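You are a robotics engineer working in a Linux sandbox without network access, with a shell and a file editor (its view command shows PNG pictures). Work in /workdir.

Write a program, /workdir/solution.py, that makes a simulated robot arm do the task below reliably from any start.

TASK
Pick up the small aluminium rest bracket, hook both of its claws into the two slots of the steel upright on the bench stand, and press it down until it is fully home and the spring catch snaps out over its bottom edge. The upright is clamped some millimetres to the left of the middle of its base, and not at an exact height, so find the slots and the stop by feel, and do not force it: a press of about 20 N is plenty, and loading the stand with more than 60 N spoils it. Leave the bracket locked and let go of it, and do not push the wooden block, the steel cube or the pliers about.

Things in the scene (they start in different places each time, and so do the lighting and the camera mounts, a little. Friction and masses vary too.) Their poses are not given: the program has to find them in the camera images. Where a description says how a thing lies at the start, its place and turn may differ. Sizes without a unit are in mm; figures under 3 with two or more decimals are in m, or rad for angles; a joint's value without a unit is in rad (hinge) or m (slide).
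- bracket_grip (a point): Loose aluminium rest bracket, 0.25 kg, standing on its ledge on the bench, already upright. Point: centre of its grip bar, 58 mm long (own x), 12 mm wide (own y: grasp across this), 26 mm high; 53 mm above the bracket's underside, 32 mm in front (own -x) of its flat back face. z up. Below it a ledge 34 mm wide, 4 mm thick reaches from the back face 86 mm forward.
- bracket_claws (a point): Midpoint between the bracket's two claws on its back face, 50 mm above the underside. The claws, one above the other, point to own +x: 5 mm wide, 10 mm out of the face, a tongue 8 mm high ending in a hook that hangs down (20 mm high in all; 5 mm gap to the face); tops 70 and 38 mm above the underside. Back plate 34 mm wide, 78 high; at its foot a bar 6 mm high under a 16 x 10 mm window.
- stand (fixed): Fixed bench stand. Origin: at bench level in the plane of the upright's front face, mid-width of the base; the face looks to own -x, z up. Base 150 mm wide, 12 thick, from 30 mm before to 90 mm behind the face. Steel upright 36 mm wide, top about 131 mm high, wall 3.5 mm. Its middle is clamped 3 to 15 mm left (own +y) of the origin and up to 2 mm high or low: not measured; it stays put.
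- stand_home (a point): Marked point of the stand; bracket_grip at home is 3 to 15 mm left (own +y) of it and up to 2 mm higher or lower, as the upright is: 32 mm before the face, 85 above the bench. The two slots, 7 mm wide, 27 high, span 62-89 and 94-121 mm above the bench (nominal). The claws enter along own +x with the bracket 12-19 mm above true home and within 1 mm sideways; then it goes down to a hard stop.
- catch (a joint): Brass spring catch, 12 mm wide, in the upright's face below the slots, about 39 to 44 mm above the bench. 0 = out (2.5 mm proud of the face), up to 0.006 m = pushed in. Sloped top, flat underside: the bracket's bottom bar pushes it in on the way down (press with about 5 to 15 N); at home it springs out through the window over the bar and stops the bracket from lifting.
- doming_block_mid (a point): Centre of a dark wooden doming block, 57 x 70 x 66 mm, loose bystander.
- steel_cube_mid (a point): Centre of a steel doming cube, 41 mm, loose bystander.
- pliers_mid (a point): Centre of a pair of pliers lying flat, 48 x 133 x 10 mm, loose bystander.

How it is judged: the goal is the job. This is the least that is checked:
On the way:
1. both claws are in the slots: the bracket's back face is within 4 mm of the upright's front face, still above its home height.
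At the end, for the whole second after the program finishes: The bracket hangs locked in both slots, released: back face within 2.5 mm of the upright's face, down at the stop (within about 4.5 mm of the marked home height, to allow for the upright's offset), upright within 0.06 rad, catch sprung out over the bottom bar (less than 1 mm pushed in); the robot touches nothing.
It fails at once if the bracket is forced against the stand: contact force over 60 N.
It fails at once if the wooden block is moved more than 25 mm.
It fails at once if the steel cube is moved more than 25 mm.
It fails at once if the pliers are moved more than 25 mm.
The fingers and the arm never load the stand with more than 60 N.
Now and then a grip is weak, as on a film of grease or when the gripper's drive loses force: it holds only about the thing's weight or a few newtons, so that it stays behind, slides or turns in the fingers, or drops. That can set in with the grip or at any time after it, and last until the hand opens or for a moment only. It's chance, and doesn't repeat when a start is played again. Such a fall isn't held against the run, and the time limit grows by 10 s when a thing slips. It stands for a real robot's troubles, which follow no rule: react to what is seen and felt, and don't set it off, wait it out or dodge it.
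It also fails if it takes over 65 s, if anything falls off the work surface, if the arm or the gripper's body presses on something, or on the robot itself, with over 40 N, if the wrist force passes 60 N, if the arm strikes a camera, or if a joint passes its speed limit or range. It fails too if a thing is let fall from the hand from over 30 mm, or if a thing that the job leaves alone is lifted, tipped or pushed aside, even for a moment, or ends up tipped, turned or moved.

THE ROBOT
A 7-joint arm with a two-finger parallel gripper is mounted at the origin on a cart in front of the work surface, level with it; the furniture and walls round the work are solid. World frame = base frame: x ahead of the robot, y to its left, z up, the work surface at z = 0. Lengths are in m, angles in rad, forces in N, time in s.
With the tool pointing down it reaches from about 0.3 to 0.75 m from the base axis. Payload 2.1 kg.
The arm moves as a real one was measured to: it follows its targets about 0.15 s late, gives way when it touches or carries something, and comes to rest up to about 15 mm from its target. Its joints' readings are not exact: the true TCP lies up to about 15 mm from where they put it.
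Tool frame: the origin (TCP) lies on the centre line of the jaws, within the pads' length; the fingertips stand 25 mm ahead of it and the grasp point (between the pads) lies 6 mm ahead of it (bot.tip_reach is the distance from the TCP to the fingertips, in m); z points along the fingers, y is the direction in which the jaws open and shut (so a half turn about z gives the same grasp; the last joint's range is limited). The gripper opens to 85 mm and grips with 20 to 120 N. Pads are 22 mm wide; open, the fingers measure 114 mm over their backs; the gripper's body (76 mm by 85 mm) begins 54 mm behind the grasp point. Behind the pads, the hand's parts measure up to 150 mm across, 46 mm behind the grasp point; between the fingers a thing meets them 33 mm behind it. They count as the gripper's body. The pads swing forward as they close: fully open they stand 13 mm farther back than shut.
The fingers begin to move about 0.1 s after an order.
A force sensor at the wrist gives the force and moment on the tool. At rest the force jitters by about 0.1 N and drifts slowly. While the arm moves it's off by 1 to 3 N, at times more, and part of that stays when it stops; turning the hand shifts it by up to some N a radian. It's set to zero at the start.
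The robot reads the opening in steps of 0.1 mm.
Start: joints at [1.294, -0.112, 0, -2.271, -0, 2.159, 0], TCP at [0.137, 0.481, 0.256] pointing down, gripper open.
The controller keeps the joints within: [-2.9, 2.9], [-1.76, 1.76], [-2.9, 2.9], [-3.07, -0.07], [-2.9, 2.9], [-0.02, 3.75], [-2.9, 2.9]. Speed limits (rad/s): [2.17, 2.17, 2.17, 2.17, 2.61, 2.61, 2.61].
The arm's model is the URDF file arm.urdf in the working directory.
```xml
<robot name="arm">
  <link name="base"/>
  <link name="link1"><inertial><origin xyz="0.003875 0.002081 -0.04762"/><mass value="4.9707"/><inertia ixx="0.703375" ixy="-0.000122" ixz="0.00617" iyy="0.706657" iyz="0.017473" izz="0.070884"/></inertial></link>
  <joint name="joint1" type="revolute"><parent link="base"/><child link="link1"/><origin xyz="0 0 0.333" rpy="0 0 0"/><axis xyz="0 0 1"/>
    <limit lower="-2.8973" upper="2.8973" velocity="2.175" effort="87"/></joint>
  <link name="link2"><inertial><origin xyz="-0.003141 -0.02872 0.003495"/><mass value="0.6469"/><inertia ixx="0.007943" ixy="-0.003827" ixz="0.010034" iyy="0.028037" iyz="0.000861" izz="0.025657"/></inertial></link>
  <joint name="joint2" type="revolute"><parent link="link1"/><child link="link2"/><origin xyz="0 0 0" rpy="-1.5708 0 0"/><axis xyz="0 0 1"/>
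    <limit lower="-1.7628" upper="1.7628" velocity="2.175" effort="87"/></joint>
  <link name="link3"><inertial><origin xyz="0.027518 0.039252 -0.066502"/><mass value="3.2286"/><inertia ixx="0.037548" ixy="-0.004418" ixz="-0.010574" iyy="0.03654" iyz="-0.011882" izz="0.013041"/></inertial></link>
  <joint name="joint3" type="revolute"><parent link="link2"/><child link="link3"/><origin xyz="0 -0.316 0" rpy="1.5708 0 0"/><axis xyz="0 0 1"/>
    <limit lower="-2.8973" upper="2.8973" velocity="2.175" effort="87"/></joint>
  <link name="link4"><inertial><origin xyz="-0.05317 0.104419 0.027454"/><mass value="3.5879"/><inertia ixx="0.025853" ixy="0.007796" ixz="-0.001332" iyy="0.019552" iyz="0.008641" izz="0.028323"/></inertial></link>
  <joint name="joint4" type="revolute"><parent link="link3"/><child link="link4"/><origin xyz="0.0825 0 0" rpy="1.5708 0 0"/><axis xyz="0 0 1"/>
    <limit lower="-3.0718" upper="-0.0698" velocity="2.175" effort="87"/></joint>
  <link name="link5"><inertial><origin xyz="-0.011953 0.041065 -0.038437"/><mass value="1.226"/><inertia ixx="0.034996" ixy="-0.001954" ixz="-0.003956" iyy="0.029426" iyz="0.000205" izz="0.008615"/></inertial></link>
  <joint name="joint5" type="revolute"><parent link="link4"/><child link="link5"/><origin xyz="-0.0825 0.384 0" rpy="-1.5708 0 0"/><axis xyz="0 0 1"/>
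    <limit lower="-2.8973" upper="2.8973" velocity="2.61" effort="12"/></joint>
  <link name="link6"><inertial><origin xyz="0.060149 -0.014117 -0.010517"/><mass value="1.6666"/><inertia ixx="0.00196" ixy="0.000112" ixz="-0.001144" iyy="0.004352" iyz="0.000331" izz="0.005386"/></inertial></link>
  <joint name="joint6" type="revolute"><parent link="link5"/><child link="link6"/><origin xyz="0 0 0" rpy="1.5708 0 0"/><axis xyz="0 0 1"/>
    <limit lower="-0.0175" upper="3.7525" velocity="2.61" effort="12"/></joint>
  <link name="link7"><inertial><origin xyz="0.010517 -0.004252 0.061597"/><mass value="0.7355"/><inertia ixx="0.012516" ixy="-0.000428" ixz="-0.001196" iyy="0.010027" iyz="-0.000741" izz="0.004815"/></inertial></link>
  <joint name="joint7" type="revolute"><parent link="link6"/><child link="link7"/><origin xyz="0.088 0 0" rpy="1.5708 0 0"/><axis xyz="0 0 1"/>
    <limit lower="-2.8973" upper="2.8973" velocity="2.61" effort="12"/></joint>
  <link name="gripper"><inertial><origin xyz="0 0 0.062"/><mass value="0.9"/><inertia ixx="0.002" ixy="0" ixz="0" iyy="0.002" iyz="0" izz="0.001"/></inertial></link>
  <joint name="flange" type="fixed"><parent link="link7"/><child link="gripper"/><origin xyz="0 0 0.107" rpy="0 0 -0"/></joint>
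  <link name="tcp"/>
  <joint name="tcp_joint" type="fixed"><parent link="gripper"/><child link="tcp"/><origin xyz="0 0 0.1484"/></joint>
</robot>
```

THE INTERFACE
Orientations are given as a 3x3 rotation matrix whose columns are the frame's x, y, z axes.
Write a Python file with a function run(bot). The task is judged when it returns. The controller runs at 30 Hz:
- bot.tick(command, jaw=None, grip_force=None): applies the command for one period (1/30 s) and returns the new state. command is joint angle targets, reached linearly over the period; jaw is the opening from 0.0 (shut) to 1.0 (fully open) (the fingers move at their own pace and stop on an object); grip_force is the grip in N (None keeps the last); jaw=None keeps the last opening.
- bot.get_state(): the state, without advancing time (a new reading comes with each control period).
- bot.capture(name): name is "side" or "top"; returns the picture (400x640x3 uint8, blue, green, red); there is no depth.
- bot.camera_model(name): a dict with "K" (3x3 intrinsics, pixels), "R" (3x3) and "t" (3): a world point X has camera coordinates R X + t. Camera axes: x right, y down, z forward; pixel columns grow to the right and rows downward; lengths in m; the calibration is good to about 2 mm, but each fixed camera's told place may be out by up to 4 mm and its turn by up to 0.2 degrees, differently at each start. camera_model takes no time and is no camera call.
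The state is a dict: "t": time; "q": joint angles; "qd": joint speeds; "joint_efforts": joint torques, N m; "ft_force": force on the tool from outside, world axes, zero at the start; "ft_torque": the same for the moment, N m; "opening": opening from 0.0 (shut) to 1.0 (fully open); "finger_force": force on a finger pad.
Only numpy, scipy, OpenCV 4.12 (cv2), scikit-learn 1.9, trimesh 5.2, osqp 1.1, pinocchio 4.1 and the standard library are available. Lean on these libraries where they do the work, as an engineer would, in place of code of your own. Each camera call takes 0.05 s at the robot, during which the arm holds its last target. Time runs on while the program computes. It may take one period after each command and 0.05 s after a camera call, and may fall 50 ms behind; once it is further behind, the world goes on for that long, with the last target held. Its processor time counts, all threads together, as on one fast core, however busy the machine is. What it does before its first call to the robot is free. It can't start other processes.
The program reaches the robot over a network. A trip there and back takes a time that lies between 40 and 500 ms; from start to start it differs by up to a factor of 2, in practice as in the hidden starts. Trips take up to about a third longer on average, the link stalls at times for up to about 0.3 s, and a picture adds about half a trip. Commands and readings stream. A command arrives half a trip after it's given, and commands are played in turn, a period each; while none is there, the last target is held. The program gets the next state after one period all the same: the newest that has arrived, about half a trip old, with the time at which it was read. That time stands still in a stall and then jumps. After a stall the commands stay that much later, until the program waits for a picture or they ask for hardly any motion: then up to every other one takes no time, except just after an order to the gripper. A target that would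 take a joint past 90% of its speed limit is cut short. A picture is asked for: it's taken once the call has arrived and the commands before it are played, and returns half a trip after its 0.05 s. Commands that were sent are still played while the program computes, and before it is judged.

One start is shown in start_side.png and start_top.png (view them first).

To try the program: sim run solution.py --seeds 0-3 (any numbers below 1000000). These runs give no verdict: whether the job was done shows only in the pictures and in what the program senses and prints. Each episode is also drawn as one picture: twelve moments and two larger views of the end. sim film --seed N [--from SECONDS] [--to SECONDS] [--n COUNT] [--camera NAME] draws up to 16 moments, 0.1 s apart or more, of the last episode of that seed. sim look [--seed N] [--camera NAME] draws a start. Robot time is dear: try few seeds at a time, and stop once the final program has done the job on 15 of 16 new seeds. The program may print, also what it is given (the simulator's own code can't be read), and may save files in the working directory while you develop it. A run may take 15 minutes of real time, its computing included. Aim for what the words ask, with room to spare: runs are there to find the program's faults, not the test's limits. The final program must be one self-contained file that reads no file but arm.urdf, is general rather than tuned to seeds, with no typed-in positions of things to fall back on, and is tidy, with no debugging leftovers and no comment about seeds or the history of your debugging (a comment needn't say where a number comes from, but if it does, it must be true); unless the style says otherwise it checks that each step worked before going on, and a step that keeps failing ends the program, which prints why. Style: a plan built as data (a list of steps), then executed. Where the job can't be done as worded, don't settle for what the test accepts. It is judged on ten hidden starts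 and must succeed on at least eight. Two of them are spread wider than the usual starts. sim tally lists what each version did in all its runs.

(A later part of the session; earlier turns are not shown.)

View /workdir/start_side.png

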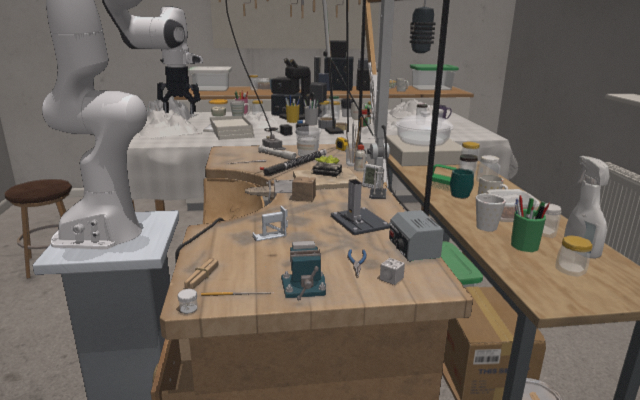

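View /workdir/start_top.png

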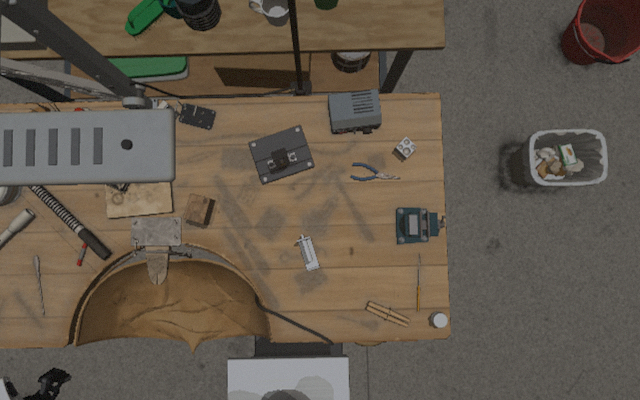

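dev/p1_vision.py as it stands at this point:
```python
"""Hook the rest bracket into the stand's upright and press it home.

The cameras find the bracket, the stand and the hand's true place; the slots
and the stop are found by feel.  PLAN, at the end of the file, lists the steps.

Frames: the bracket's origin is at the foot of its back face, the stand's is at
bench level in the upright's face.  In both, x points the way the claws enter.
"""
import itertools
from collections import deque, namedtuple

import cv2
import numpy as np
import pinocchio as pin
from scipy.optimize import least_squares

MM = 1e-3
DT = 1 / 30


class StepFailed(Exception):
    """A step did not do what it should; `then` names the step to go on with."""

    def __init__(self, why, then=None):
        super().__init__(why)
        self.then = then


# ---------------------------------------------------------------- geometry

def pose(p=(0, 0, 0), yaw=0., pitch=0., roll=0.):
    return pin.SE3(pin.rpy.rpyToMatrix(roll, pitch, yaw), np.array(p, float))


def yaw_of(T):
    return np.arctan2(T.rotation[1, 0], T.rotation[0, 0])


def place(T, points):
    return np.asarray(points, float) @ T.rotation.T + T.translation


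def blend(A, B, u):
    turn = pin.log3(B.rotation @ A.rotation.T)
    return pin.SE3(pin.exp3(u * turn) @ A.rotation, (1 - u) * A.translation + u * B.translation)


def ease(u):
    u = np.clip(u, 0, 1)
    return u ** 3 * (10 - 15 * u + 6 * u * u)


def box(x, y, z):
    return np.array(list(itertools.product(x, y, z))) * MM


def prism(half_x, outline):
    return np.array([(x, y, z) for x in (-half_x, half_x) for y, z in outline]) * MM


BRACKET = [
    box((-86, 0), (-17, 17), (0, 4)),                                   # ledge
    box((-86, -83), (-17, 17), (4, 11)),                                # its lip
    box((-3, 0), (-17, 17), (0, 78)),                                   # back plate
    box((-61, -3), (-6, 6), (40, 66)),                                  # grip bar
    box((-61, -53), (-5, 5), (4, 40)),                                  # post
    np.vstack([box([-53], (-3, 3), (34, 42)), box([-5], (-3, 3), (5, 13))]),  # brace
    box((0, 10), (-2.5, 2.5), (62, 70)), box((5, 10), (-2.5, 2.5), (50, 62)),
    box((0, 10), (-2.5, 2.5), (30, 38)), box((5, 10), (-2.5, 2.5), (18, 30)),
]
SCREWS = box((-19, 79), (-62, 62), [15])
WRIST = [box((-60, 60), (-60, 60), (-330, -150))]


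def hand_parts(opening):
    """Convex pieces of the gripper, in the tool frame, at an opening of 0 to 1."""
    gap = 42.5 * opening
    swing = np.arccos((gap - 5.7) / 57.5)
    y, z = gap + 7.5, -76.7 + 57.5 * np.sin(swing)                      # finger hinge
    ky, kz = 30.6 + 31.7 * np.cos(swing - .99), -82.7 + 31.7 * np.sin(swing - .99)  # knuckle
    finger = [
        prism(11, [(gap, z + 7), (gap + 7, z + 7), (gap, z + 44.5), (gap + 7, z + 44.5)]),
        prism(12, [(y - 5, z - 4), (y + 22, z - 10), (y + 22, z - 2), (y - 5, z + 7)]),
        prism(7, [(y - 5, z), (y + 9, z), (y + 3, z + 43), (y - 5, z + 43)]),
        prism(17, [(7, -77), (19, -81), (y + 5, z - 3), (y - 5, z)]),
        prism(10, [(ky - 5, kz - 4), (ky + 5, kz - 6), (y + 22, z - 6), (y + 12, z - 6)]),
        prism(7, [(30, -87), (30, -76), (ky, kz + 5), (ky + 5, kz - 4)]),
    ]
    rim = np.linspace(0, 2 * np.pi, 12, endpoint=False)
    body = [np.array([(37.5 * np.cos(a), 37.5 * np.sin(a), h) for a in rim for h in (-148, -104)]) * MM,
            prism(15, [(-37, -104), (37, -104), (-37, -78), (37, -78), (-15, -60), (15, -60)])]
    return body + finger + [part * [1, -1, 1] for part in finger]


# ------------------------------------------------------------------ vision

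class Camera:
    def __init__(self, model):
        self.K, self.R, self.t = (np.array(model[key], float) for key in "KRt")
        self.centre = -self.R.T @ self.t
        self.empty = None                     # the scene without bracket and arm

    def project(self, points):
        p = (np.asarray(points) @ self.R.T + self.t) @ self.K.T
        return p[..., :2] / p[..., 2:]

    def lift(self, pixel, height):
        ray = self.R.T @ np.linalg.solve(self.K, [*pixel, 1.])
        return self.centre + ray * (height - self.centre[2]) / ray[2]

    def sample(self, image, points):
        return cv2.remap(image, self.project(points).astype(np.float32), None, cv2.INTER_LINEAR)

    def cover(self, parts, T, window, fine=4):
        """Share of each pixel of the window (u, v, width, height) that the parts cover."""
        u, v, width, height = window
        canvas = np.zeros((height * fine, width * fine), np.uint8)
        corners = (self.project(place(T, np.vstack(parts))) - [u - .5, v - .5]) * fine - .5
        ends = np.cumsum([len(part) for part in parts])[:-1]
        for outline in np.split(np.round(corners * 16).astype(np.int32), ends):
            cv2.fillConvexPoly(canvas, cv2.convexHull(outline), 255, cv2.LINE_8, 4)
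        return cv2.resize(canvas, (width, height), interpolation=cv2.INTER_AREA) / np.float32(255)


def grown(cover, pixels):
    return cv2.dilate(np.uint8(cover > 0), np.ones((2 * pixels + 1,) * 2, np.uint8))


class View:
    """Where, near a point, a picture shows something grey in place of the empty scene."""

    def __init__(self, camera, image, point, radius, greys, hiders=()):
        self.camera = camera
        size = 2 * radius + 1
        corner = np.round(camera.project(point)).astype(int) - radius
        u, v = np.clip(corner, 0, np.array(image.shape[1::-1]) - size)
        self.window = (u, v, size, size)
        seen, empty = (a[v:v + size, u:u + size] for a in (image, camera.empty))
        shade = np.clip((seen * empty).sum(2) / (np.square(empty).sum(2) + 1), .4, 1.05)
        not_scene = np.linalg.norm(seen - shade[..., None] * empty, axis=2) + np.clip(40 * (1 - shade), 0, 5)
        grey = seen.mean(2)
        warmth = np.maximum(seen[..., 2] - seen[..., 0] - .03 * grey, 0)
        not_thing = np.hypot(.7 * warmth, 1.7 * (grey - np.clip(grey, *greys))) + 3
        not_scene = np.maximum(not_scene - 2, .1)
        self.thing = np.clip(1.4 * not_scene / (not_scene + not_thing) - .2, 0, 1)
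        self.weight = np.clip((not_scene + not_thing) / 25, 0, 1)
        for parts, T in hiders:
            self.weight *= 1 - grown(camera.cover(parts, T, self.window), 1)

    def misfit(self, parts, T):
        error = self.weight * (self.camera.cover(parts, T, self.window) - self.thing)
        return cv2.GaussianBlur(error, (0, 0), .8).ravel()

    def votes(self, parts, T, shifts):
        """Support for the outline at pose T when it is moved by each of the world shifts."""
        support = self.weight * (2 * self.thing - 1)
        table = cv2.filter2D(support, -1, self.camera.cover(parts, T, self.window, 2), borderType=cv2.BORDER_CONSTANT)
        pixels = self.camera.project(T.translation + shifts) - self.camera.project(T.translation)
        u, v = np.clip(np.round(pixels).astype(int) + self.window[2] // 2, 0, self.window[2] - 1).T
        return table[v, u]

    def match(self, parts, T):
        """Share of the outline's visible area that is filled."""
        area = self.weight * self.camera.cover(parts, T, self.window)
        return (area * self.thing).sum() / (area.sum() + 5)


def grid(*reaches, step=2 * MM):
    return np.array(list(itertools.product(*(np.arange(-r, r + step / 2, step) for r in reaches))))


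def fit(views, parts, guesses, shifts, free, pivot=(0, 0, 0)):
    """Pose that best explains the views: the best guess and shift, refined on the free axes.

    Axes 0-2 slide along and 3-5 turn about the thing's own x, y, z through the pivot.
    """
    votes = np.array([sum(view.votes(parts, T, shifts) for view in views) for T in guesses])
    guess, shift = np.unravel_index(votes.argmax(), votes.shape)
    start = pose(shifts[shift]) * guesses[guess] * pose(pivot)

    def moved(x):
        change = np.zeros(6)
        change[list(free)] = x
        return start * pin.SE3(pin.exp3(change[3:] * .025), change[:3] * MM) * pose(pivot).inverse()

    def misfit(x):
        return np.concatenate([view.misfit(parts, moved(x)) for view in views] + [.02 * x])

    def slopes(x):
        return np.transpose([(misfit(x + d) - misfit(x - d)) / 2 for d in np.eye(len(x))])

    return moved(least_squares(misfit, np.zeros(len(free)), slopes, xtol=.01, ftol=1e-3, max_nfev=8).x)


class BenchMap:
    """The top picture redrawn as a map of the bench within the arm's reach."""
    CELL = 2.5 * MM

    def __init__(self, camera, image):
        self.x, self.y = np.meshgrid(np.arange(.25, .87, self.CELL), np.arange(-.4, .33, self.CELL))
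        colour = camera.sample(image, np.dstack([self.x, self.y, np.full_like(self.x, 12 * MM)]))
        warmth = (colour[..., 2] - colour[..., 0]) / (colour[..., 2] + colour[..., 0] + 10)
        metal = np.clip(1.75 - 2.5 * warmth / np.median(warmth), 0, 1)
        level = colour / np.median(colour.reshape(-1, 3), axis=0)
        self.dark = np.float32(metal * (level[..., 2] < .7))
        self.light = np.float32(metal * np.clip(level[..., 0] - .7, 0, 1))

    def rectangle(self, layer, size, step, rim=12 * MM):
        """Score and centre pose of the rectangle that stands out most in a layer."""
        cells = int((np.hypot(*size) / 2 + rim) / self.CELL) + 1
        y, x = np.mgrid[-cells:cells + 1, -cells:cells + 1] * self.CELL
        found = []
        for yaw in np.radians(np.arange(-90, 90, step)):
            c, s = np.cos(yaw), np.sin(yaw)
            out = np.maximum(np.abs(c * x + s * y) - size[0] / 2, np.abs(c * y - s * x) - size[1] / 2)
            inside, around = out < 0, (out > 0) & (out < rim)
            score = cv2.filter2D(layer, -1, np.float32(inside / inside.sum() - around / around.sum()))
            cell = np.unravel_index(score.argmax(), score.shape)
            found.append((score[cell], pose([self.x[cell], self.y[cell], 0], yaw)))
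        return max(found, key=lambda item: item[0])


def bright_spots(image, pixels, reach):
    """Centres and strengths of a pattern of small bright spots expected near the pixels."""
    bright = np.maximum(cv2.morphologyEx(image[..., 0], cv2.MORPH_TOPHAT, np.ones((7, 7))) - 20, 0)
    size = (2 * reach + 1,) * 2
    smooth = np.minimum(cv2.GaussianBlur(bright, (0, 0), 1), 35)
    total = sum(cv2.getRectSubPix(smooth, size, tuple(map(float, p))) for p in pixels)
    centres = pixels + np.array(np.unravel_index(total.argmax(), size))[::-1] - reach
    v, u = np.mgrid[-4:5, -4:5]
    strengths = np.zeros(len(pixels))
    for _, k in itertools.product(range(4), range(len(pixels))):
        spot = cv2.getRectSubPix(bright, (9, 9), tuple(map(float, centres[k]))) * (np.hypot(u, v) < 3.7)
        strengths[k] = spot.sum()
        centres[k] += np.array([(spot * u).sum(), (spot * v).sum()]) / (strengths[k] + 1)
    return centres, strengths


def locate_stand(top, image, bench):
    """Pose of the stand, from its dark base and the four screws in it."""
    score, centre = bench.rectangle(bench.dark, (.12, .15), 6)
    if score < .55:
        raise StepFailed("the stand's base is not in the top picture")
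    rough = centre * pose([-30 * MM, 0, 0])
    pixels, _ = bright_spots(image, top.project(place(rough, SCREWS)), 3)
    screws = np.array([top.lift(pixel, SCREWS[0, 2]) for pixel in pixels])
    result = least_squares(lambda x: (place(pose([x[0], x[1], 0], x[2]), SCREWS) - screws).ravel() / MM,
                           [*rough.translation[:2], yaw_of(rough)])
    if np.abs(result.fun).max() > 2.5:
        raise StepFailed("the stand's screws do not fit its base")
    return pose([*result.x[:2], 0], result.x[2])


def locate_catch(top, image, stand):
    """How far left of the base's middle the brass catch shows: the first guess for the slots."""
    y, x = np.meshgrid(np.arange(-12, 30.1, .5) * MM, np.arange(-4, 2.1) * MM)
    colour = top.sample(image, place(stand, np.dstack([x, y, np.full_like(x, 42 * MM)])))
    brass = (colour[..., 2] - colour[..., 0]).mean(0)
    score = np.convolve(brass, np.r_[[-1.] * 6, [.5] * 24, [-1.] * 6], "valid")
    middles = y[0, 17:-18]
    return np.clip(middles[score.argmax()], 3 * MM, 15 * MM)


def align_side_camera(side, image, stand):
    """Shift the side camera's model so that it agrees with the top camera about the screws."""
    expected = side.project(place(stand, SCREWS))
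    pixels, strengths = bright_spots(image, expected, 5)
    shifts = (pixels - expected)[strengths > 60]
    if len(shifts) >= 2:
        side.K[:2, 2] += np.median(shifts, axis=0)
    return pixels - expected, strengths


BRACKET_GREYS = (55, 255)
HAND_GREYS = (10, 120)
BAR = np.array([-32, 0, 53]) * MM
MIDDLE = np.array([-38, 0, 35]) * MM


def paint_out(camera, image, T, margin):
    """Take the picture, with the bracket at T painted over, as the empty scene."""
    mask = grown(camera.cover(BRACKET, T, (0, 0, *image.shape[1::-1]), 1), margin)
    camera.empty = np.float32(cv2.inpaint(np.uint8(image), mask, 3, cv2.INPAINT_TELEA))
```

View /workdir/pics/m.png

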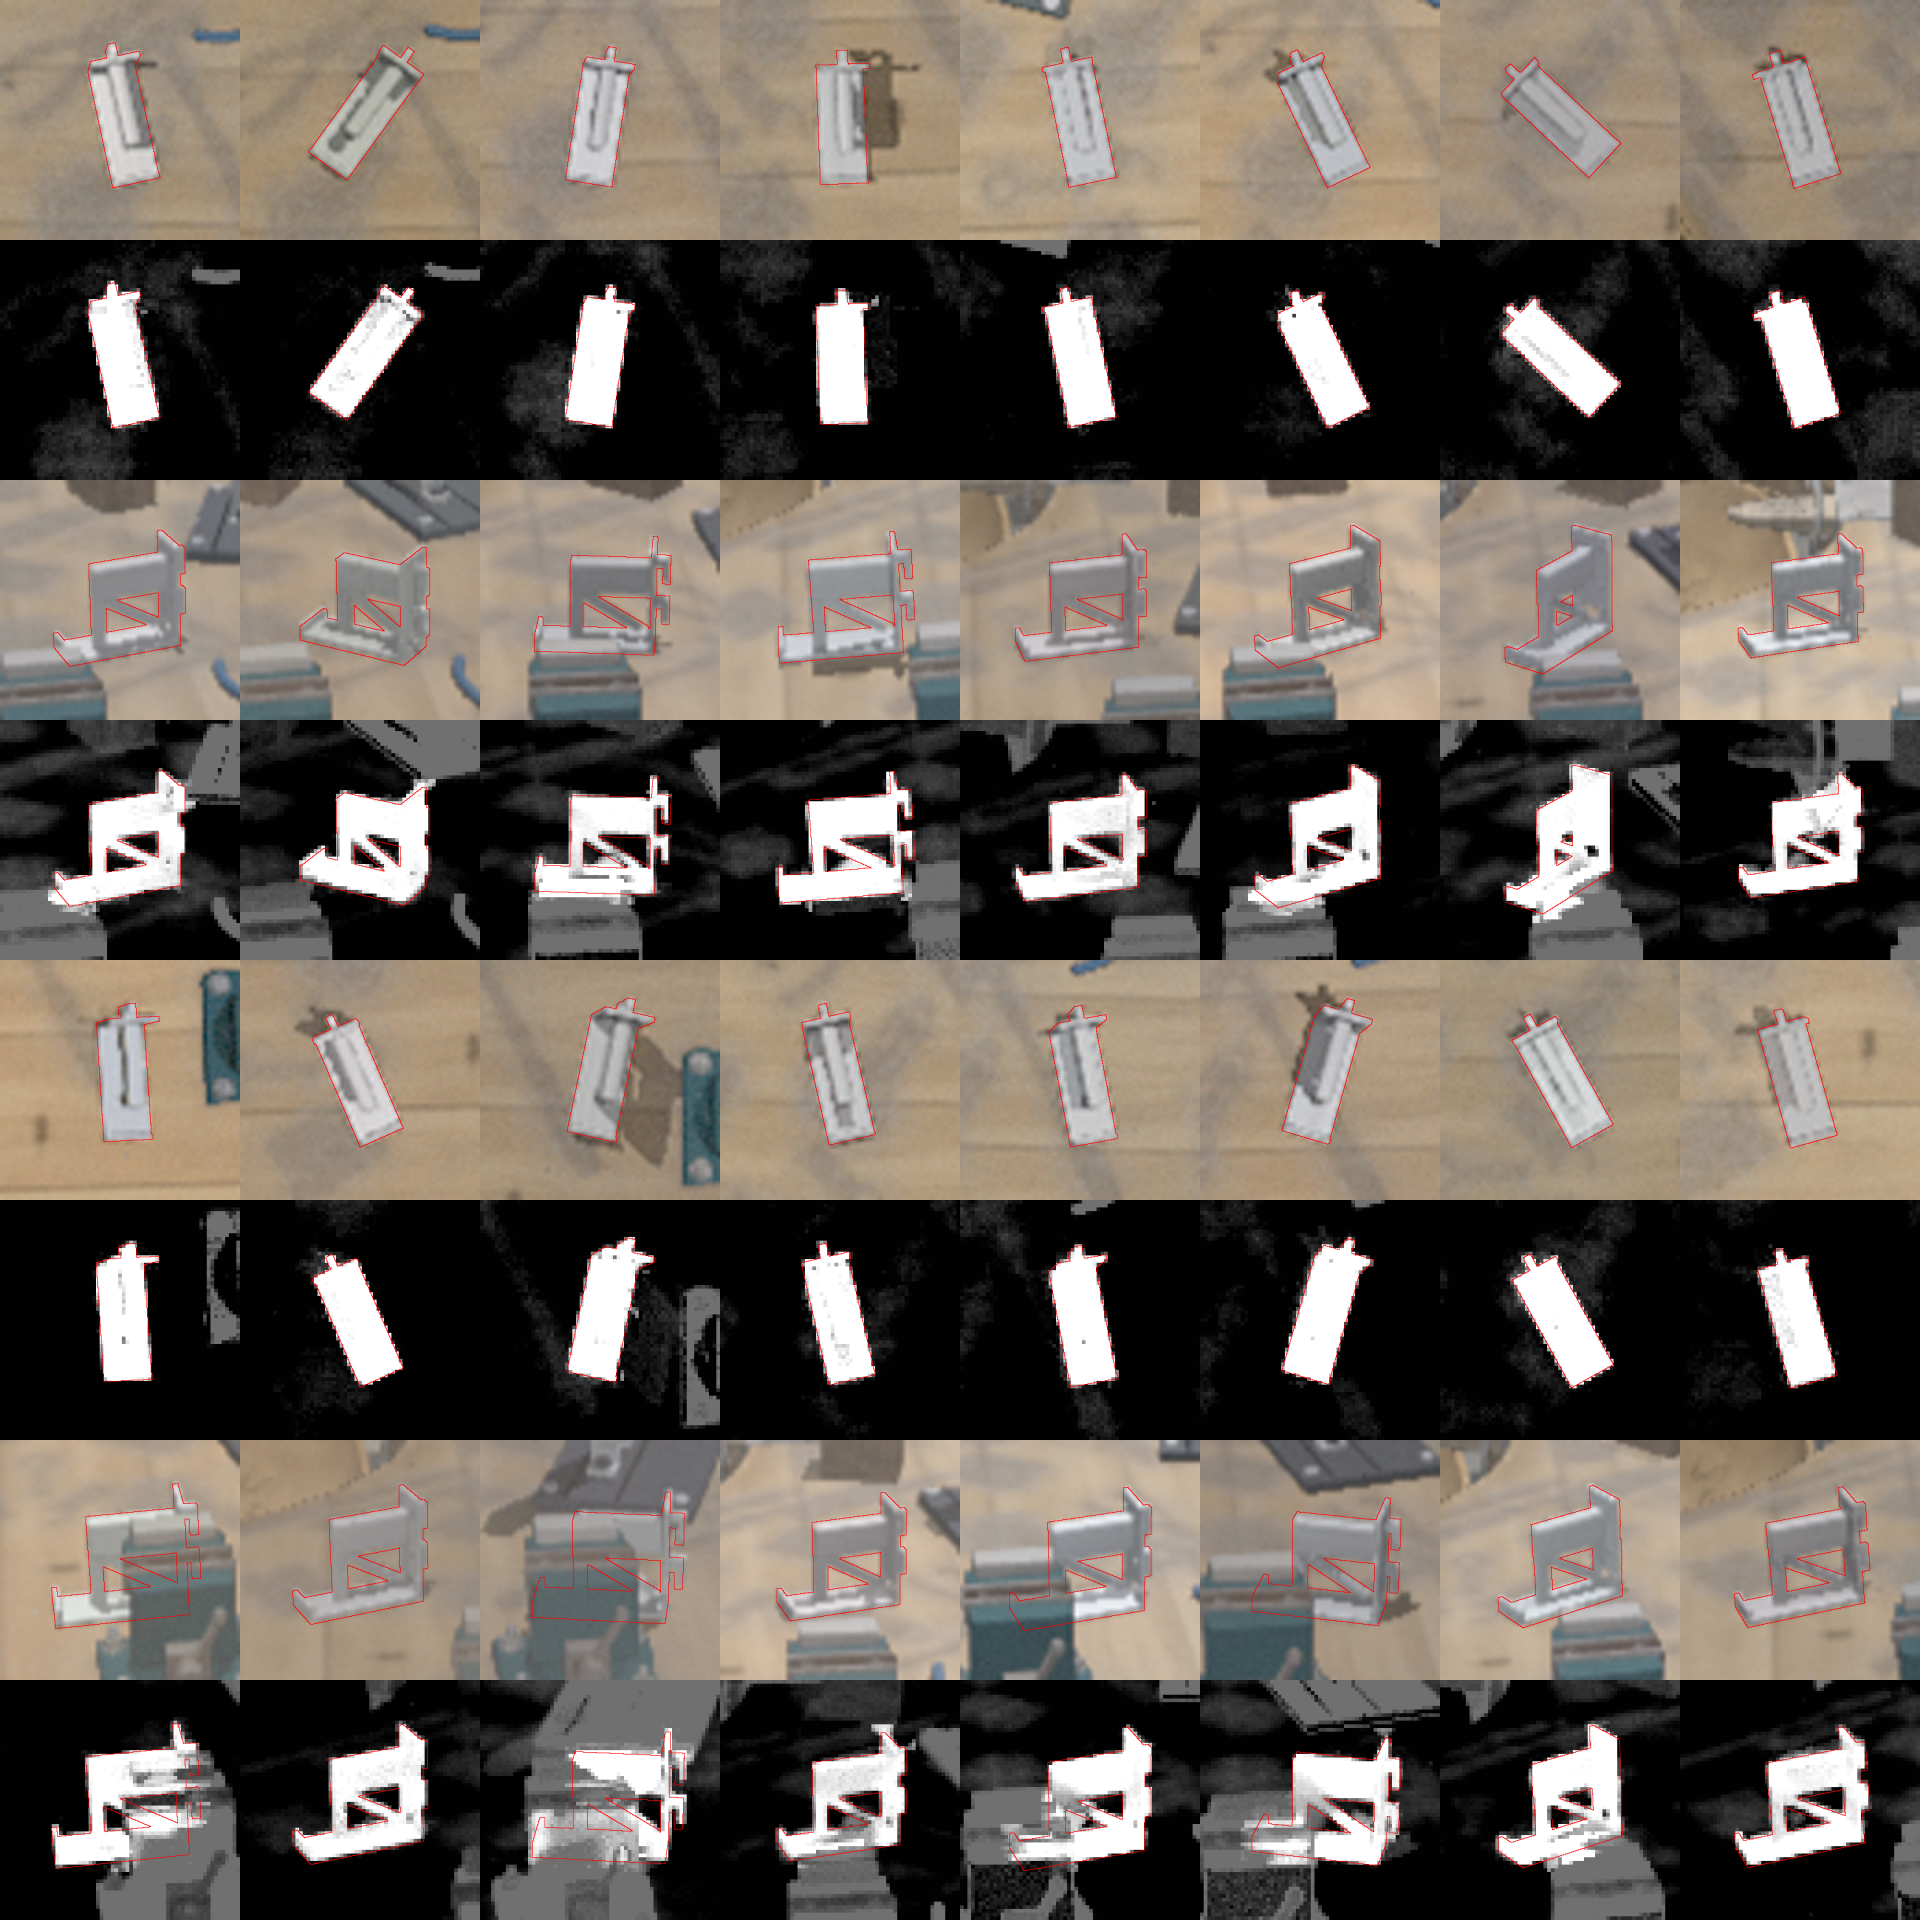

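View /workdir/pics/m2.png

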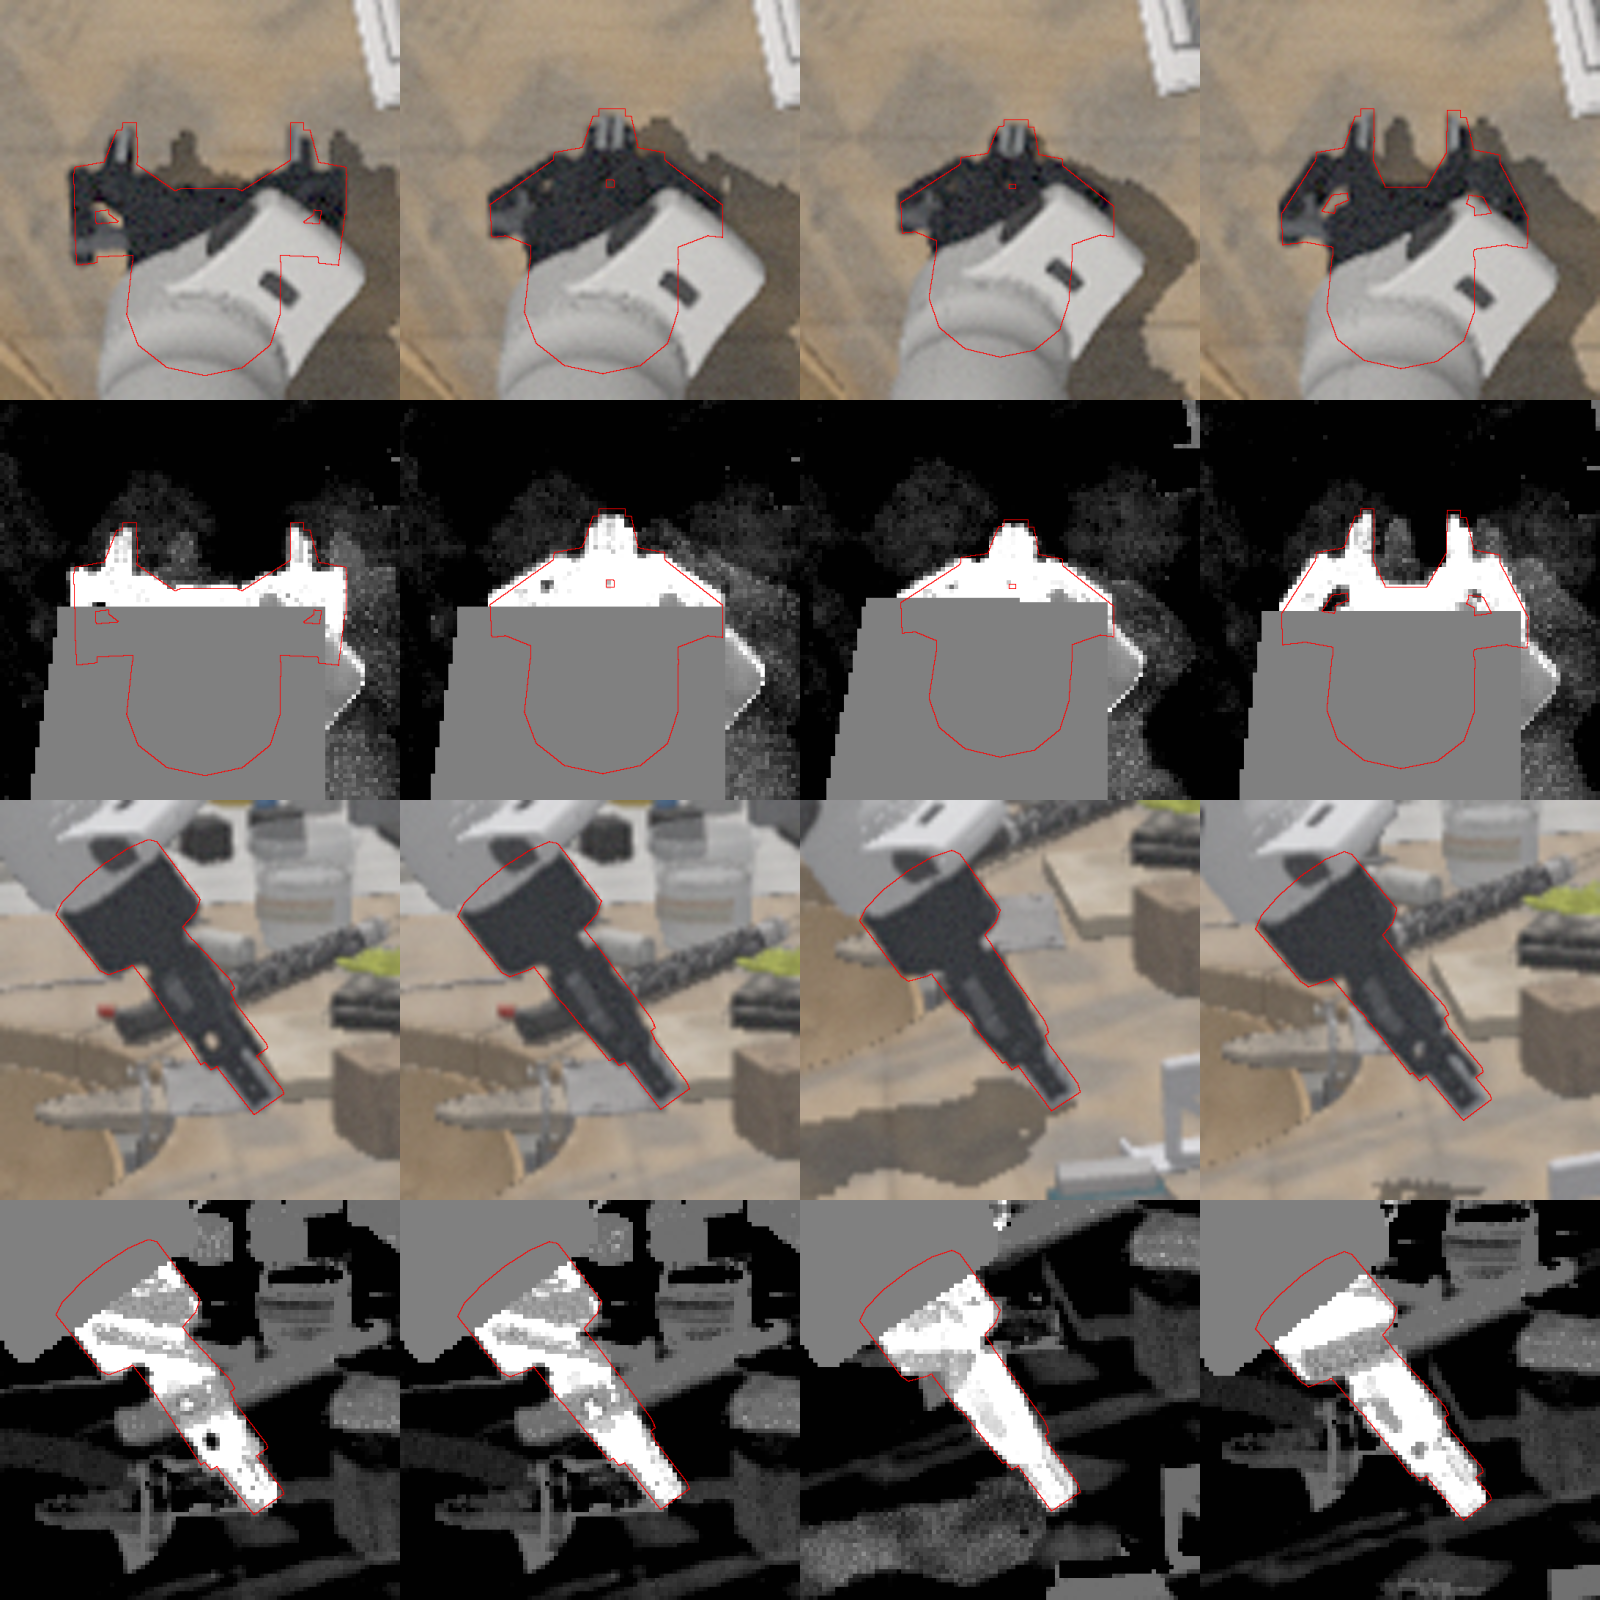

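```bash
cd /workdir; python3 - <<'E'
s=open('dev/p1_vision.py').read()
a=s.index('    pixels, strengths = bright_spots(image, expected, 5)');b=s.index('BRACKET_GREYS = ')
s=s[:a]+'''    pixels, strengths = bright_spots(image, expected, 5)
    shifts = (pixels - expected)[strengths > 30]
    pairs = [(np.linalg.norm(a - b), tuple((a + b) / 2)) for a, b in itertools.combinations(shifts, 2)]
    if pairs and min(pairs)[0] < 1:           # hidden screws give stray shifts that agree with no other
        side.K[:2, 2] += shifts[np.linalg.norm(shifts - min(pairs)[1], axis=1) < .5].mean(0)


'''+s[b:]
s+='''

def locate_standing_bracket(top, image, bench):
    """Pose of the bracket at the start, when there is no picture of the scene without it."""
    score, centre = bench.rectangle(bench.light, (.088, .034), 10)
    guesses = [centre * pose(yaw=end + turn) * pose([41 * MM, 0, 0]) for end in (0, np.pi) for turn in (0, -.08, .08)]
    paint_out(top, image, guesses[0], 6)
    view = View(top, image, centre.translation, 32, BRACKET_GREYS)
    ends = [fit([view], BRACKET, half, grid(.01, .01, 0), (0, 1, 5), MIDDLE) for half in (guesses[:3], guesses[3:])]
    bracket = min(ends, key=lambda T: np.square(view.misfit(BRACKET, T)).sum())
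    if score < .3 or view.match(BRACKET, bracket) < .8:
        raise StepFailed("the bracket is not in the top picture")
    return bracket
'''
open('dev/p1_vision.py','w').write(s)
E
cat > dev/p2_arm.py <<'E'


# --------------------------------------------------------------------- arm

class Arm:
    """Moves the tool accurately, although the servo is soft and its joints stick.

    The servo acts as a spring and damper, so a joint target set off from the
    reference asks for a torque.  That pays for friction, inertia and contact.
    """
    JOINT_SPRING = np.diag([40., 30, 50, 25, 35, 25, 10])
    JOINT_DAMPER = np.diag([4., 6, 5, 5, 3, 2, 1])
    FLANGE_SPRING = np.diag([750.] * 3 + [15.] * 3)
    FLANGE_DAMPER = np.diag([37.] * 3 + [2.] * 3)
    FRICTION = np.array([.97, 1.45, .82, .72, .92, .85, .37])
    SAG = np.array([-.06, -.92, -.27, .73, .04, .27, 0])
    DELAY = 4                                 # periods from a command to the reading that shows it

    def __init__(self, bot):
        self.bot = bot
        self.model = pin.buildModelFromUrdf("arm.urdf")
        self.data = self.model.createData()
        self.tcp, self.flange = map(self.model.getFrameId, ("tcp", "gripper"))
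        self.limits = self.model.lowerPositionLimit + .05, self.model.upperPositionLimit - .05
        self.state = bot.get_state()
        self.fresh = True                     # false while the link stalls
        self.ref = np.array(self.state["q"])
        self.speed = np.zeros(7)
        self.past = deque([self.ref] * self.DELAY, maxlen=self.DELAY)
        self.rubbing = np.zeros(7)            # -1 to 1: the way each joint is about to slide
        self.trim = np.zeros(7)
        self.payload = 0.
        self.force_zero = np.zeros(3)
        self.errors = np.zeros(10)            # of the joint readings (7) and the cameras' frame (3)
        self.doubt = np.diag([.005 ** 2] * 7 + [.003 ** 2] * 3)

    # kinematics, in the cameras' frame

    def fk(self, q):
        pin.framesForwardKinematics(self.model, self.data, q + self.errors[:7])
        return pose(self.errors[7:]) * self.data.oMf[self.tcp]

    def jacobian(self, q, frame):
        return pin.computeFrameJacobian(self.model, self.data, q, frame, pin.LOCAL_WORLD_ALIGNED).copy()

    def joint_motion(self, q, twist, elbow=0.):
        """Joint change for a small tool motion; the spare freedom keeps the elbow on top."""
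        J = np.vstack([self.jacobian(q, self.tcp), .05 * np.eye(7)[2]])
        return np.linalg.solve(J.T @ J + 1e-5 * np.eye(7), J.T @ np.r_[twist, .05 * elbow])

    def ik(self, goal, q):
        for _ in range(80):
            T = self.fk(q)
            twist = np.r_[goal.translation - T.translation, pin.log3(goal.rotation @ T.rotation.T)]
            change = self.joint_motion(q, twist, -q[2])
            q = np.clip(q + change / max(1, np.abs(change).max() / .3), *self.limits)
            if np.abs(change).max() < 1e-4:
                break
        if np.abs(twist).max() > .005:
            raise StepFailed("the arm cannot reach there")
        return q

    def correct(self, seen):
        """Kalman update of the reading errors from the tool's position as the cameras see it."""
        H = np.hstack([self.jacobian(self.q, self.tcp)[:3], np.eye(3)])
        gain = self.doubt @ H.T @ np.linalg.inv(H @ self.doubt @ H.T + MM ** 2 * np.eye(3))
        self.errors = self.errors + gain @ (seen - self.tool.translation)
        self.doubt = self.doubt - gain @ H @ self.doubt

    # readings

    @property
    def q(self):
        return np.array(self.state["q"])

    @property
    def tool(self):
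        return self.fk(self.q)

    @property
    def force(self):
        """Force that the tool puts on its surroundings."""
        return self.force_zero - self.state["ft_force"]

    @property
    def gap(self):
        return self.state["opening"] * 85 * MM

    def mean_force(self, periods=6):
        readings = []
        while len(readings) < periods:
            self.track(self.ref)
            if self.fresh:
                readings.append(self.state["ft_force"])
        return np.mean(readings, axis=0)

    # one period of control

    def servo(self, ref, speed, error, wish=0., load=np.zeros(6), **jaws):
        """Command one period: `wish` is joint motion to free from friction, `load` a wrench at the tool."""
        J = self.jacobian(ref, self.flange)
        spring = self.JOINT_SPRING + J.T @ self.FLANGE_SPRING @ J
        damper = self.JOINT_DAMPER + J.T @ self.FLANGE_DAMPER @ J
        error = error * self.fresh
        calm = 1 / (1 + (np.abs(speed).max() / .1) ** 2)
        self.rubbing = np.clip(self.rubbing + (speed + wish + 6 * calm * error) * DT / 4e-4, -1, 1)
        self.trim = np.clip(self.trim + 1.5 * DT * calm * spring @ error, -self.FRICTION, self.FRICTION)
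        inertia = pin.crba(self.model, self.data, ref)
        torque = (inertia @ np.clip((speed - self.speed) / DT, -4, 4) + damper @ speed
                  + self.SAG + .85 * self.FRICTION * self.rubbing + self.trim
                  + self.jacobian(ref, self.tcp).T @ (load + [0, 0, self.payload, 0, 0, 0]))
        self.ref, self.speed = ref, speed
        self.past.append(ref)
        before = self.state["t"]
        self.state = self.bot.tick(np.clip(ref + np.linalg.solve(spring, torque), *self.limits), **jaws)
        self.fresh = self.state["t"] > before

    def track(self, ref, **jaws):
        self.servo(ref, (ref - self.ref) / DT, self.past[0] - self.q, **jaws)

    # motions

    def follow(self, path, seconds, watch=None):
        """Follow path(u), the joint angles for u from 0 to 1, starting and stopping gently."""
        for u in np.linspace(0, 1, round(seconds / DT) + 1)[1:]:
            self.track(path(ease(u)))
            if watch:
                watch()

    def swing(self, goal):
        start, end = self.ref, self.ik(goal, self.ref)
        self.follow(lambda u: start + u * (end - start), .5 + 1.3 * np.abs(end - start).max())

    def duration(self, goal, speed):
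        start = self.fk(self.ref)
        turn = np.linalg.norm(pin.log3(goal.rotation @ start.rotation.T))
        return .4 + max(np.linalg.norm(goal.translation - start.translation) / speed, turn / .8)

    def move(self, goal, speed=.2, watch=None):
        start = self.fk(self.ref)
        self.follow(lambda u: self.ik(blend(start, goal, u), self.ref), self.duration(goal, speed), watch)

    def settle(self, within=1.5 * MM, seconds=1.5):
        for period in range(round(seconds / DT)):
            self.track(self.ref)
            off = np.linalg.norm(self.tool.translation - self.fk(self.ref).translation)
            if period >= self.DELAY and self.fresh and off < within and np.abs(self.state["qd"]).max() < .015:
                return

    def jaws(self, gap, force=None):
        """Order the fingers to a gap and wait until they stand still."""
        self.track(self.ref, jaw=gap / (85 * MM), grip_force=force)
        start, gaps = self.gap, deque(maxlen=4)
        for period in range(60):
            self.track(self.ref)
            if self.fresh:
                gaps.append(self.gap)
            moved = abs(self.gap - start) > MM or period > 25
            if moved and len(gaps) == 4 and np.ptp(gaps) < .25 * MM:
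                return


class Feeler:
    """Steers a point of the held bracket along the axes of a frame, each by position or by force."""
    LEAD = 5.                                 # most force asked for beyond what is felt; limits the speed

    def __init__(self, arm, frame, held, point):
        self.arm, self.frame = arm, frame
        self.tool_to_point = held * pose(point)
        self.aim = self.where
        self.force = frame.rotation.T @ arm.force
        self.extra = np.zeros(3)
        self.trail = deque(maxlen=8)

    @property
    def where(self):
        return (self.frame.inverse() * self.arm.tool * self.tool_to_point).translation.copy()

    def stopped(self, axis):
        return len(self.trail) == self.trail.maxlen and np.ptp(self.trail, axis=0)[axis] < .25 * MM

    def tick(self, push, velocity=np.zeros(3), turn=pose()):
        """One period: push with the given forces; an axis whose force is None follows the aim."""
        arm, R = self.arm, self.frame.rotation
        push = np.array(push, float)
        soft, push = ~np.isnan(push), np.nan_to_num(push)
        velocity = np.asarray(velocity) * arm.fresh * ~soft
        self.aim = np.where(soft, self.where, self.aim + velocity * DT)
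        short = soft * (push - self.force)
        self.extra = soft * np.clip(self.extra + arm.fresh * DT * np.clip(short, -3, 3), -4, 4)
        load = R @ (soft * (self.force + np.clip(short, -self.LEAD, self.LEAD) + self.extra))
        ref = arm.ik(self.frame * pose(self.aim) * turn * self.tool_to_point.inverse(), arm.ref)
        lever = arm.tool.rotation @ self.tool_to_point.translation
        wish = soft * np.clip(push - .5 * self.force, -3, 3) * 1.5 * MM
        speed, wish = (arm.joint_motion(ref, np.r_[R @ v, 0, 0, 0]) for v in (velocity, wish))
        arm.servo(ref, speed, ref - arm.q, wish, np.r_[load, np.cross(lever, load)])
        if arm.fresh:
            self.force += .5 * (R.T @ arm.force - self.force)
            self.trail.append(self.where)

    def until(self, done, seconds, push, velocity=np.zeros(3)):
        """Go on until done() or for so many seconds of readings; tells whether it is done."""
        self.trail.clear()
        while seconds > 0:
            self.tick(push, velocity)
            seconds -= DT * self.arm.fresh
            if done():
                return True
        return False
E
cat > dev/p3_job.py <<'E'


# --------------------------------------------------------------------- job

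DOWN = pose(roll=np.pi)
GRASP = pose([-32 * MM, 0, 63 * MM]) * DOWN   # the tool in the bracket's frame
CLAWS = np.array([2, 0, 45]) * MM             # the point of the bracket that is steered by feel
HOME, ENTRY = 32 * MM, 47.5 * MM              # heights of the bracket's underside
WEIGHT = 2.45
OPEN = 44 * MM


class Job:
    def __init__(self, bot):
        self.bot, self.arm = bot, Arm(bot)
        self.top, self.side = (Camera(bot.camera_model(name)) for name in ("top", "side"))
        self.stand = self.bracket = self.slots_y = self.feel = None
        self.held = GRASP.inverse()

    def picture(self, camera):
        return np.float32(self.bot.capture("top" if camera is self.top else "side"))

    def survey(self):
        top, side = self.picture(self.top), self.picture(self.side)
        bench = BenchMap(self.top, top)
        self.stand = locate_stand(self.top, top, bench)
        self.slots_y = locate_catch(self.top, top, self.stand)
        align_side_camera(self.side, side, self.stand)
        self.bracket = locate_standing_bracket(self.top, top, bench)
        paint_out(self.top, top, self.bracket, 2)
        paint_out(self.side, side, self.bracket, 2)
        print('stand',self.stand.translation,np.degrees(yaw_of(self.stand)),'bracket',self.bracket.translation,np.degrees(yaw_of(self.bracket)),'catch',self.slots_y)

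    def sight_hand(self):
        arm = self.arm
        x, y, _ = (self.bracket.act(BAR) + self.stand.act(BAR)) / 2
        bearing = np.arctan2(y, x)
        arm.track(arm.ref, jaw=OPEN / (85 * MM))
        arm.swing(pose(yaw=bearing) * pose([.48, 0, .18], pitch=-.55) * DOWN)
        arm.settle(4 * MM)
        pictures = [(camera, self.picture(camera)) for camera in (self.top, self.side)]
        arm.track(arm.ref)
        tool, parts = arm.tool, hand_parts(arm.state["opening"])
        views = [View(camera, image, tool.act(np.array([0, 0, -.05])), 45, HAND_GREYS, [(WRIST, tool)])
                 for camera, image in pictures]
        seen = fit(views, parts, [tool], grid(.027, .027, .027, step=3 * MM), (0, 1, 2))
        print('hand', (seen.translation-tool.translation)*1e3, [v.match(parts,seen) for v in views])
        if min(view.match(parts, seen) for view in views) < .65:
            raise StepFailed("the hand is not where it should show")
        arm.correct(seen.translation)

    def grasp(self):
        arm = self.arm
        goal = self.bracket * GRASP
        arm.swing(pose([0, 0, .065]) * goal)
        arm.move(goal, .09)
        arm.settle()
        arm.jaws(0, 100)
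        print('gap',arm.gap,arm.force)
        if abs(arm.gap - 12 * MM) > 3 * MM:
            raise StepFailed("the fingers did not close on the grip bar")
        self.held = arm.tool.inverse() * self.bracket
        self.held = GRASP.inverse()

    def carry(self):
        arm = self.arm
        arm.payload = WEIGHT
        arm.move(pose([0, 0, .02]) * arm.fk(arm.ref), .08)
        start = self.stand.inverse() * arm.fk(arm.ref) * self.held
        end = pose([-20 * MM, self.slots_y - 4 * MM, ENTRY])

        def path(u):
            T = blend(start, end, u)
            x, y, _ = T.translation
            aside = ease((abs(y - end.translation[1]) - .01) / .05)
            x = min(x, x + (-.05 - x) * aside * ease(u * 3))
            clear = np.hypot(max(-.03 - x, 0), max(abs(y) - .09, 0))
            rise = ease(u * 4) * ease(1 - clear / .07)
            T.translation = np.array([x, y, start.translation[2] + (ENTRY - start.translation[2]) * rise])
            return arm.ik(self.stand * T * self.held.inverse(), arm.ref)

        arm.follow(path, .3 + arm.duration(self.stand * end * self.held.inverse(), .15))
        arm.settle()

    def sight_bracket(self):
        image = self.picture(self.side)
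        self.arm.track(self.arm.ref)
        tool = self.arm.tool
        expected = tool * self.held
        view = View(self.side, image, expected.act(MIDDLE), 40, BRACKET_GREYS, [(hand_parts(self.arm.state["opening"]), tool)])
        guesses = [expected * pose(BAR, pitch=a) * pose(-BAR) for a in np.radians(np.arange(-40, 41, 5))]
        seen = fit([view], BRACKET, guesses, grid(.03, 0, .04) @ expected.rotation.T, (0, 2, 4), MIDDLE)
        d = expected.inverse() * seen
        print('in hand', (d.act(BAR) - BAR) * 1e3, np.degrees(pin.log3(d.rotation)[1]).round(2), view.match(BRACKET, seen),'at',(self.stand.inverse()*seen).act(CLAWS)*1e3-CLAWS*1e3)
        return seen, view.match(BRACKET, seen)

    def check_grip(self):
        seen, match = self.sight_bracket()
        d = (self.arm.tool * self.held).inverse() * seen
        if match < .6 or np.linalg.norm(d.act(BAR) - BAR) > 8 * MM or abs(pin.log3(d.rotation)[1]) > .06:
            raise StepFailed("the bracket has slipped")
        self.held = self.held * pose(d.act(MIDDLE) - MIDDLE)

    def find_slots(self):
        arm = self.arm
        arm.force_zero = arm.mean_force()
        feel = self.feel = Feeler(arm, self.stand, self.held, CLAWS)
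        push = (6, None, None)
        level = ENTRY + CLAWS[2]
        feel.aim[1:] = self.slots_y - 4 * MM, level
        if not feel.until(lambda: feel.force[0] > 3.5, 4, push):
            raise StepFailed("no touch")
        face = self.face = feel.where[0]
        print('touch', (feel.where - CLAWS) * 1e3)
        if face - CLAWS[0] > -5 * MM:
            self.face -= 10 * MM
            return
        for y, z in [(9, 0), (9, 3), (-9, 3), (-9, -3), (9, -3), (9, 0), (-9, 0)]:
            way = np.array([feel.aim[0], self.slots_y + y * MM, level + z * MM]) - feel.aim
            seconds = np.linalg.norm(way) / (7 * MM)
            if feel.until(lambda: feel.where[0] > face + 1.5 * MM or abs(feel.force[1]) > 9, seconds, push, way / seconds):
                print('found', (feel.where - CLAWS) * 1e3, feel.force, y, z)
                return
        raise StepFailed("no slots")

    def enter(self):
        feel = self.feel
        ok = feel.until(lambda: feel.where[0] > self.face + 8.5 * MM and feel.force[0] > 6, 4, (8, 0, None))
        print('entered', (feel.where - CLAWS) * 1e3, feel.force)
        self.sight_bracket()
        if not ok:
            raise StepFailed("not in")

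    def press(self):
        feel = self.feel
        ok = feel.until(lambda: feel.force[2] < -17 and feel.stopped(2), 5, (5, 0, -20))
        print('pressed', (feel.where - CLAWS) * 1e3, feel.force,'catch guess',self.slots_y*1e3)
        if not ok:
            raise StepFailed("not down")

    def test_lock(self):
        feel = self.feel
        z = feel.where[2]
        ok = feel.until(lambda: feel.force[2] > 6 and feel.stopped(2) or feel.where[2] > z + 5 * MM, 3, (1, 0, 8))
        print('pulled', (feel.where - CLAWS) * 1e3, feel.force)
        feel.until(lambda: feel.force[2] < -7 and feel.stopped(2), 3, (3, 0, -9))
        print('again', (feel.where - CLAWS) * 1e3, feel.force)
        feel.until(lambda: np.abs(feel.force - [0, 0, -WEIGHT]).max() < 2, 1.5, (0, 0, -WEIGHT))

    def let_go(self):
        arm = self.arm
        arm.payload = 0
        arm.past.extend([arm.ref] * arm.DELAY)
        arm.jaws(OPEN)
        self.sight_bracket()
        arm.move(arm.fk(arm.ref) * pose([-.015, 0, -.07]))
        arm.settle(5 * MM)


Step = namedtuple("Step", "name action")
PLAN = [Step(n, getattr(Job, n)) for n in "survey sight_hand grasp carry check_grip find_slots enter press test_lock let_go".split()]


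def run(bot):
    job = Job(bot)
    for step in PLAN:
        try:
            step.action(job)
        except StepFailed as failure:
            print(step.name, failure)
            return
E
cat > dev/hook.py <<'E'


# ---- development wrapper: logs every period and picture
import pickle as _pk, os as _os
np.set_printoptions(precision=2, suppress=True, linewidth=200)
_run = run
_L = {'ticks': [], 'pics': [], 'tag': '', 'job': None}
class _Bot:
    def __init__(s, b): s.b = b
    def __getattr__(s, n): return getattr(s.b, n)
    def tick(s, c, **k):
        st = s.b.tick(c, **k); j = _L['job']; a = j.arm
        _L['ticks'].append(dict(st, tag=_L['tag'], cmd=np.array(c), ref=a.past[0], now=a.ref, trim=a.trim.copy(), rub=a.rubbing.copy(), err=a.errors, zero=a.force_zero,
            held=j.held.homogeneous, stand=None if j.stand is None else j.stand.homogeneous))
        return st
    def capture(s, n):
        im = s.b.capture(n); _L['pics'].append((n, im, len(_L['ticks']), _L['tag'])); return im
def _wrap(step):
    def f(job, *a):
        _L['job'] = job; _L['tag'] = step.name
        print('-- %.1f %s' % (job.bot.get_state()['t'], step.name))
        return step.action(job, *a)
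    return step._replace(action=f)
PLAN = [_wrap(s) for s in PLAN]
def run(bot):
    try: _run(_Bot(bot))
    finally:
        j = _L.pop('job'); _L['cam'] = {n: bot.camera_model(n) for n in ('top', 'side')}
        name = 'data/log_%05d.pkl' % int(abs(_L['cam']['top']['t'][0] * 1e7) % 1e5)
        _pk.dump(_L, open(name, 'wb')); print(name)
E
cat > dev/mk.sh <<'E'
cd /workdir; cat dev/p1_vision.py dev/p2_arm.py dev/p3_job.py > dev/prog.py; cat dev/prog.py dev/hook.py > dev/try.py
E
sh dev/mk.sh; time sim run dev/try.py --seeds 0-1
```

```text
seed 0: ran (23.44 s, 0.12 s of it while the program computed)
  peaks (forces smoothed over 0.04 s; joint_speed as a share of its limit): {'wrist_N': 9.88, 'joint_speed': 0.51}
  printed:
    -- 0.0 survey
    stand [0.7 0.1 0. ] -19.535398439747922 bracket [ 0.61 -0.1   0.  ] 12.574598992287381 catch 0.0125
    -- 0.3 sight_hand
    hand [-0.05 -1.19 -4.85] [np.float32(0.8669411), np.float32(0.91101104)]
    -- 3.0 grasp
    gap 0.010458782201405151 [-0.62  1.01 -1.  ]
    -- 6.3 carry
    -- 9.6 check_grip
    in hand [-2.29  0.   -0.27] 0.95 0.9036836 at [-23.23   7.96  46.99]
    -- 9.7 find_slots
    touch [-6.35  7.7  49.38]
    find_slots no slots
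    data/log_13061.pkl
seed 1: ran (19.75 s, 0.11 s of it while the program computed)
  peaks (forces smoothed over 0.04 s; joint_speed as a share of its limit): {'wrist_N': 29.24, 'joint_speed': 0.51}
  printed:
    -- 0.0 survey
    stand [0.65 0.13 0.  ] 17.912660926097796 bracket [ 0.61 -0.14  0.  ] -36.88744603403039 catch 0.006
    -- 0.4 sight_hand
    hand [-6.52  2.36 -3.09] [np.float32(0.8635564), np.float32(0.91149837)]
    -- 3.0 grasp
    gap 0.010606088992974237 [ 1.4  -0.64 -0.38]
    -- 6.4 carry
    -- 9.6 check_grip
    in hand [2.57 0.   1.  ] 1.15 0.89659303 at [-17.89   2.55  48.47]
    -- 9.7 find_slots
    touch [-0.43  2.32 48.13]
    -- 10.7 enter
    entered [ 0.11  2.27 47.38] [ 6.29 -0.4  -1.16]
    in hand [-0.4  -0.   -0.81] 0.27 0.87100774 at [ 0.13  2.25 46.34]
    -- 11.0 press
    pressed [-0.81  3.68 31.96] [ 10.18   0.21 -28.8 ] catch guess 6.0
    -- 12.4 test_lock
    pulled [ 0.29  3.39 35.  ] [ 1.89 -0.12  8.74]
    again [-0.36  3.49 32.84] [  5.04  -0.38 -10.5 ]
    -- 16.7 let_go
    in hand [ 0.01  0.   -0.01] -0.01 0.844497 at [-1.37  3.6  31.8 ]
    data/log_81551.pkl
seed 0 drawn, picture: /workdir/pics/film_19_0.png
seed 1 drawn, picture: /workdir/pics/film_19_1.png
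2 run

real	0m47.873s
user	0m0.033s
sys	0m0.009s
```

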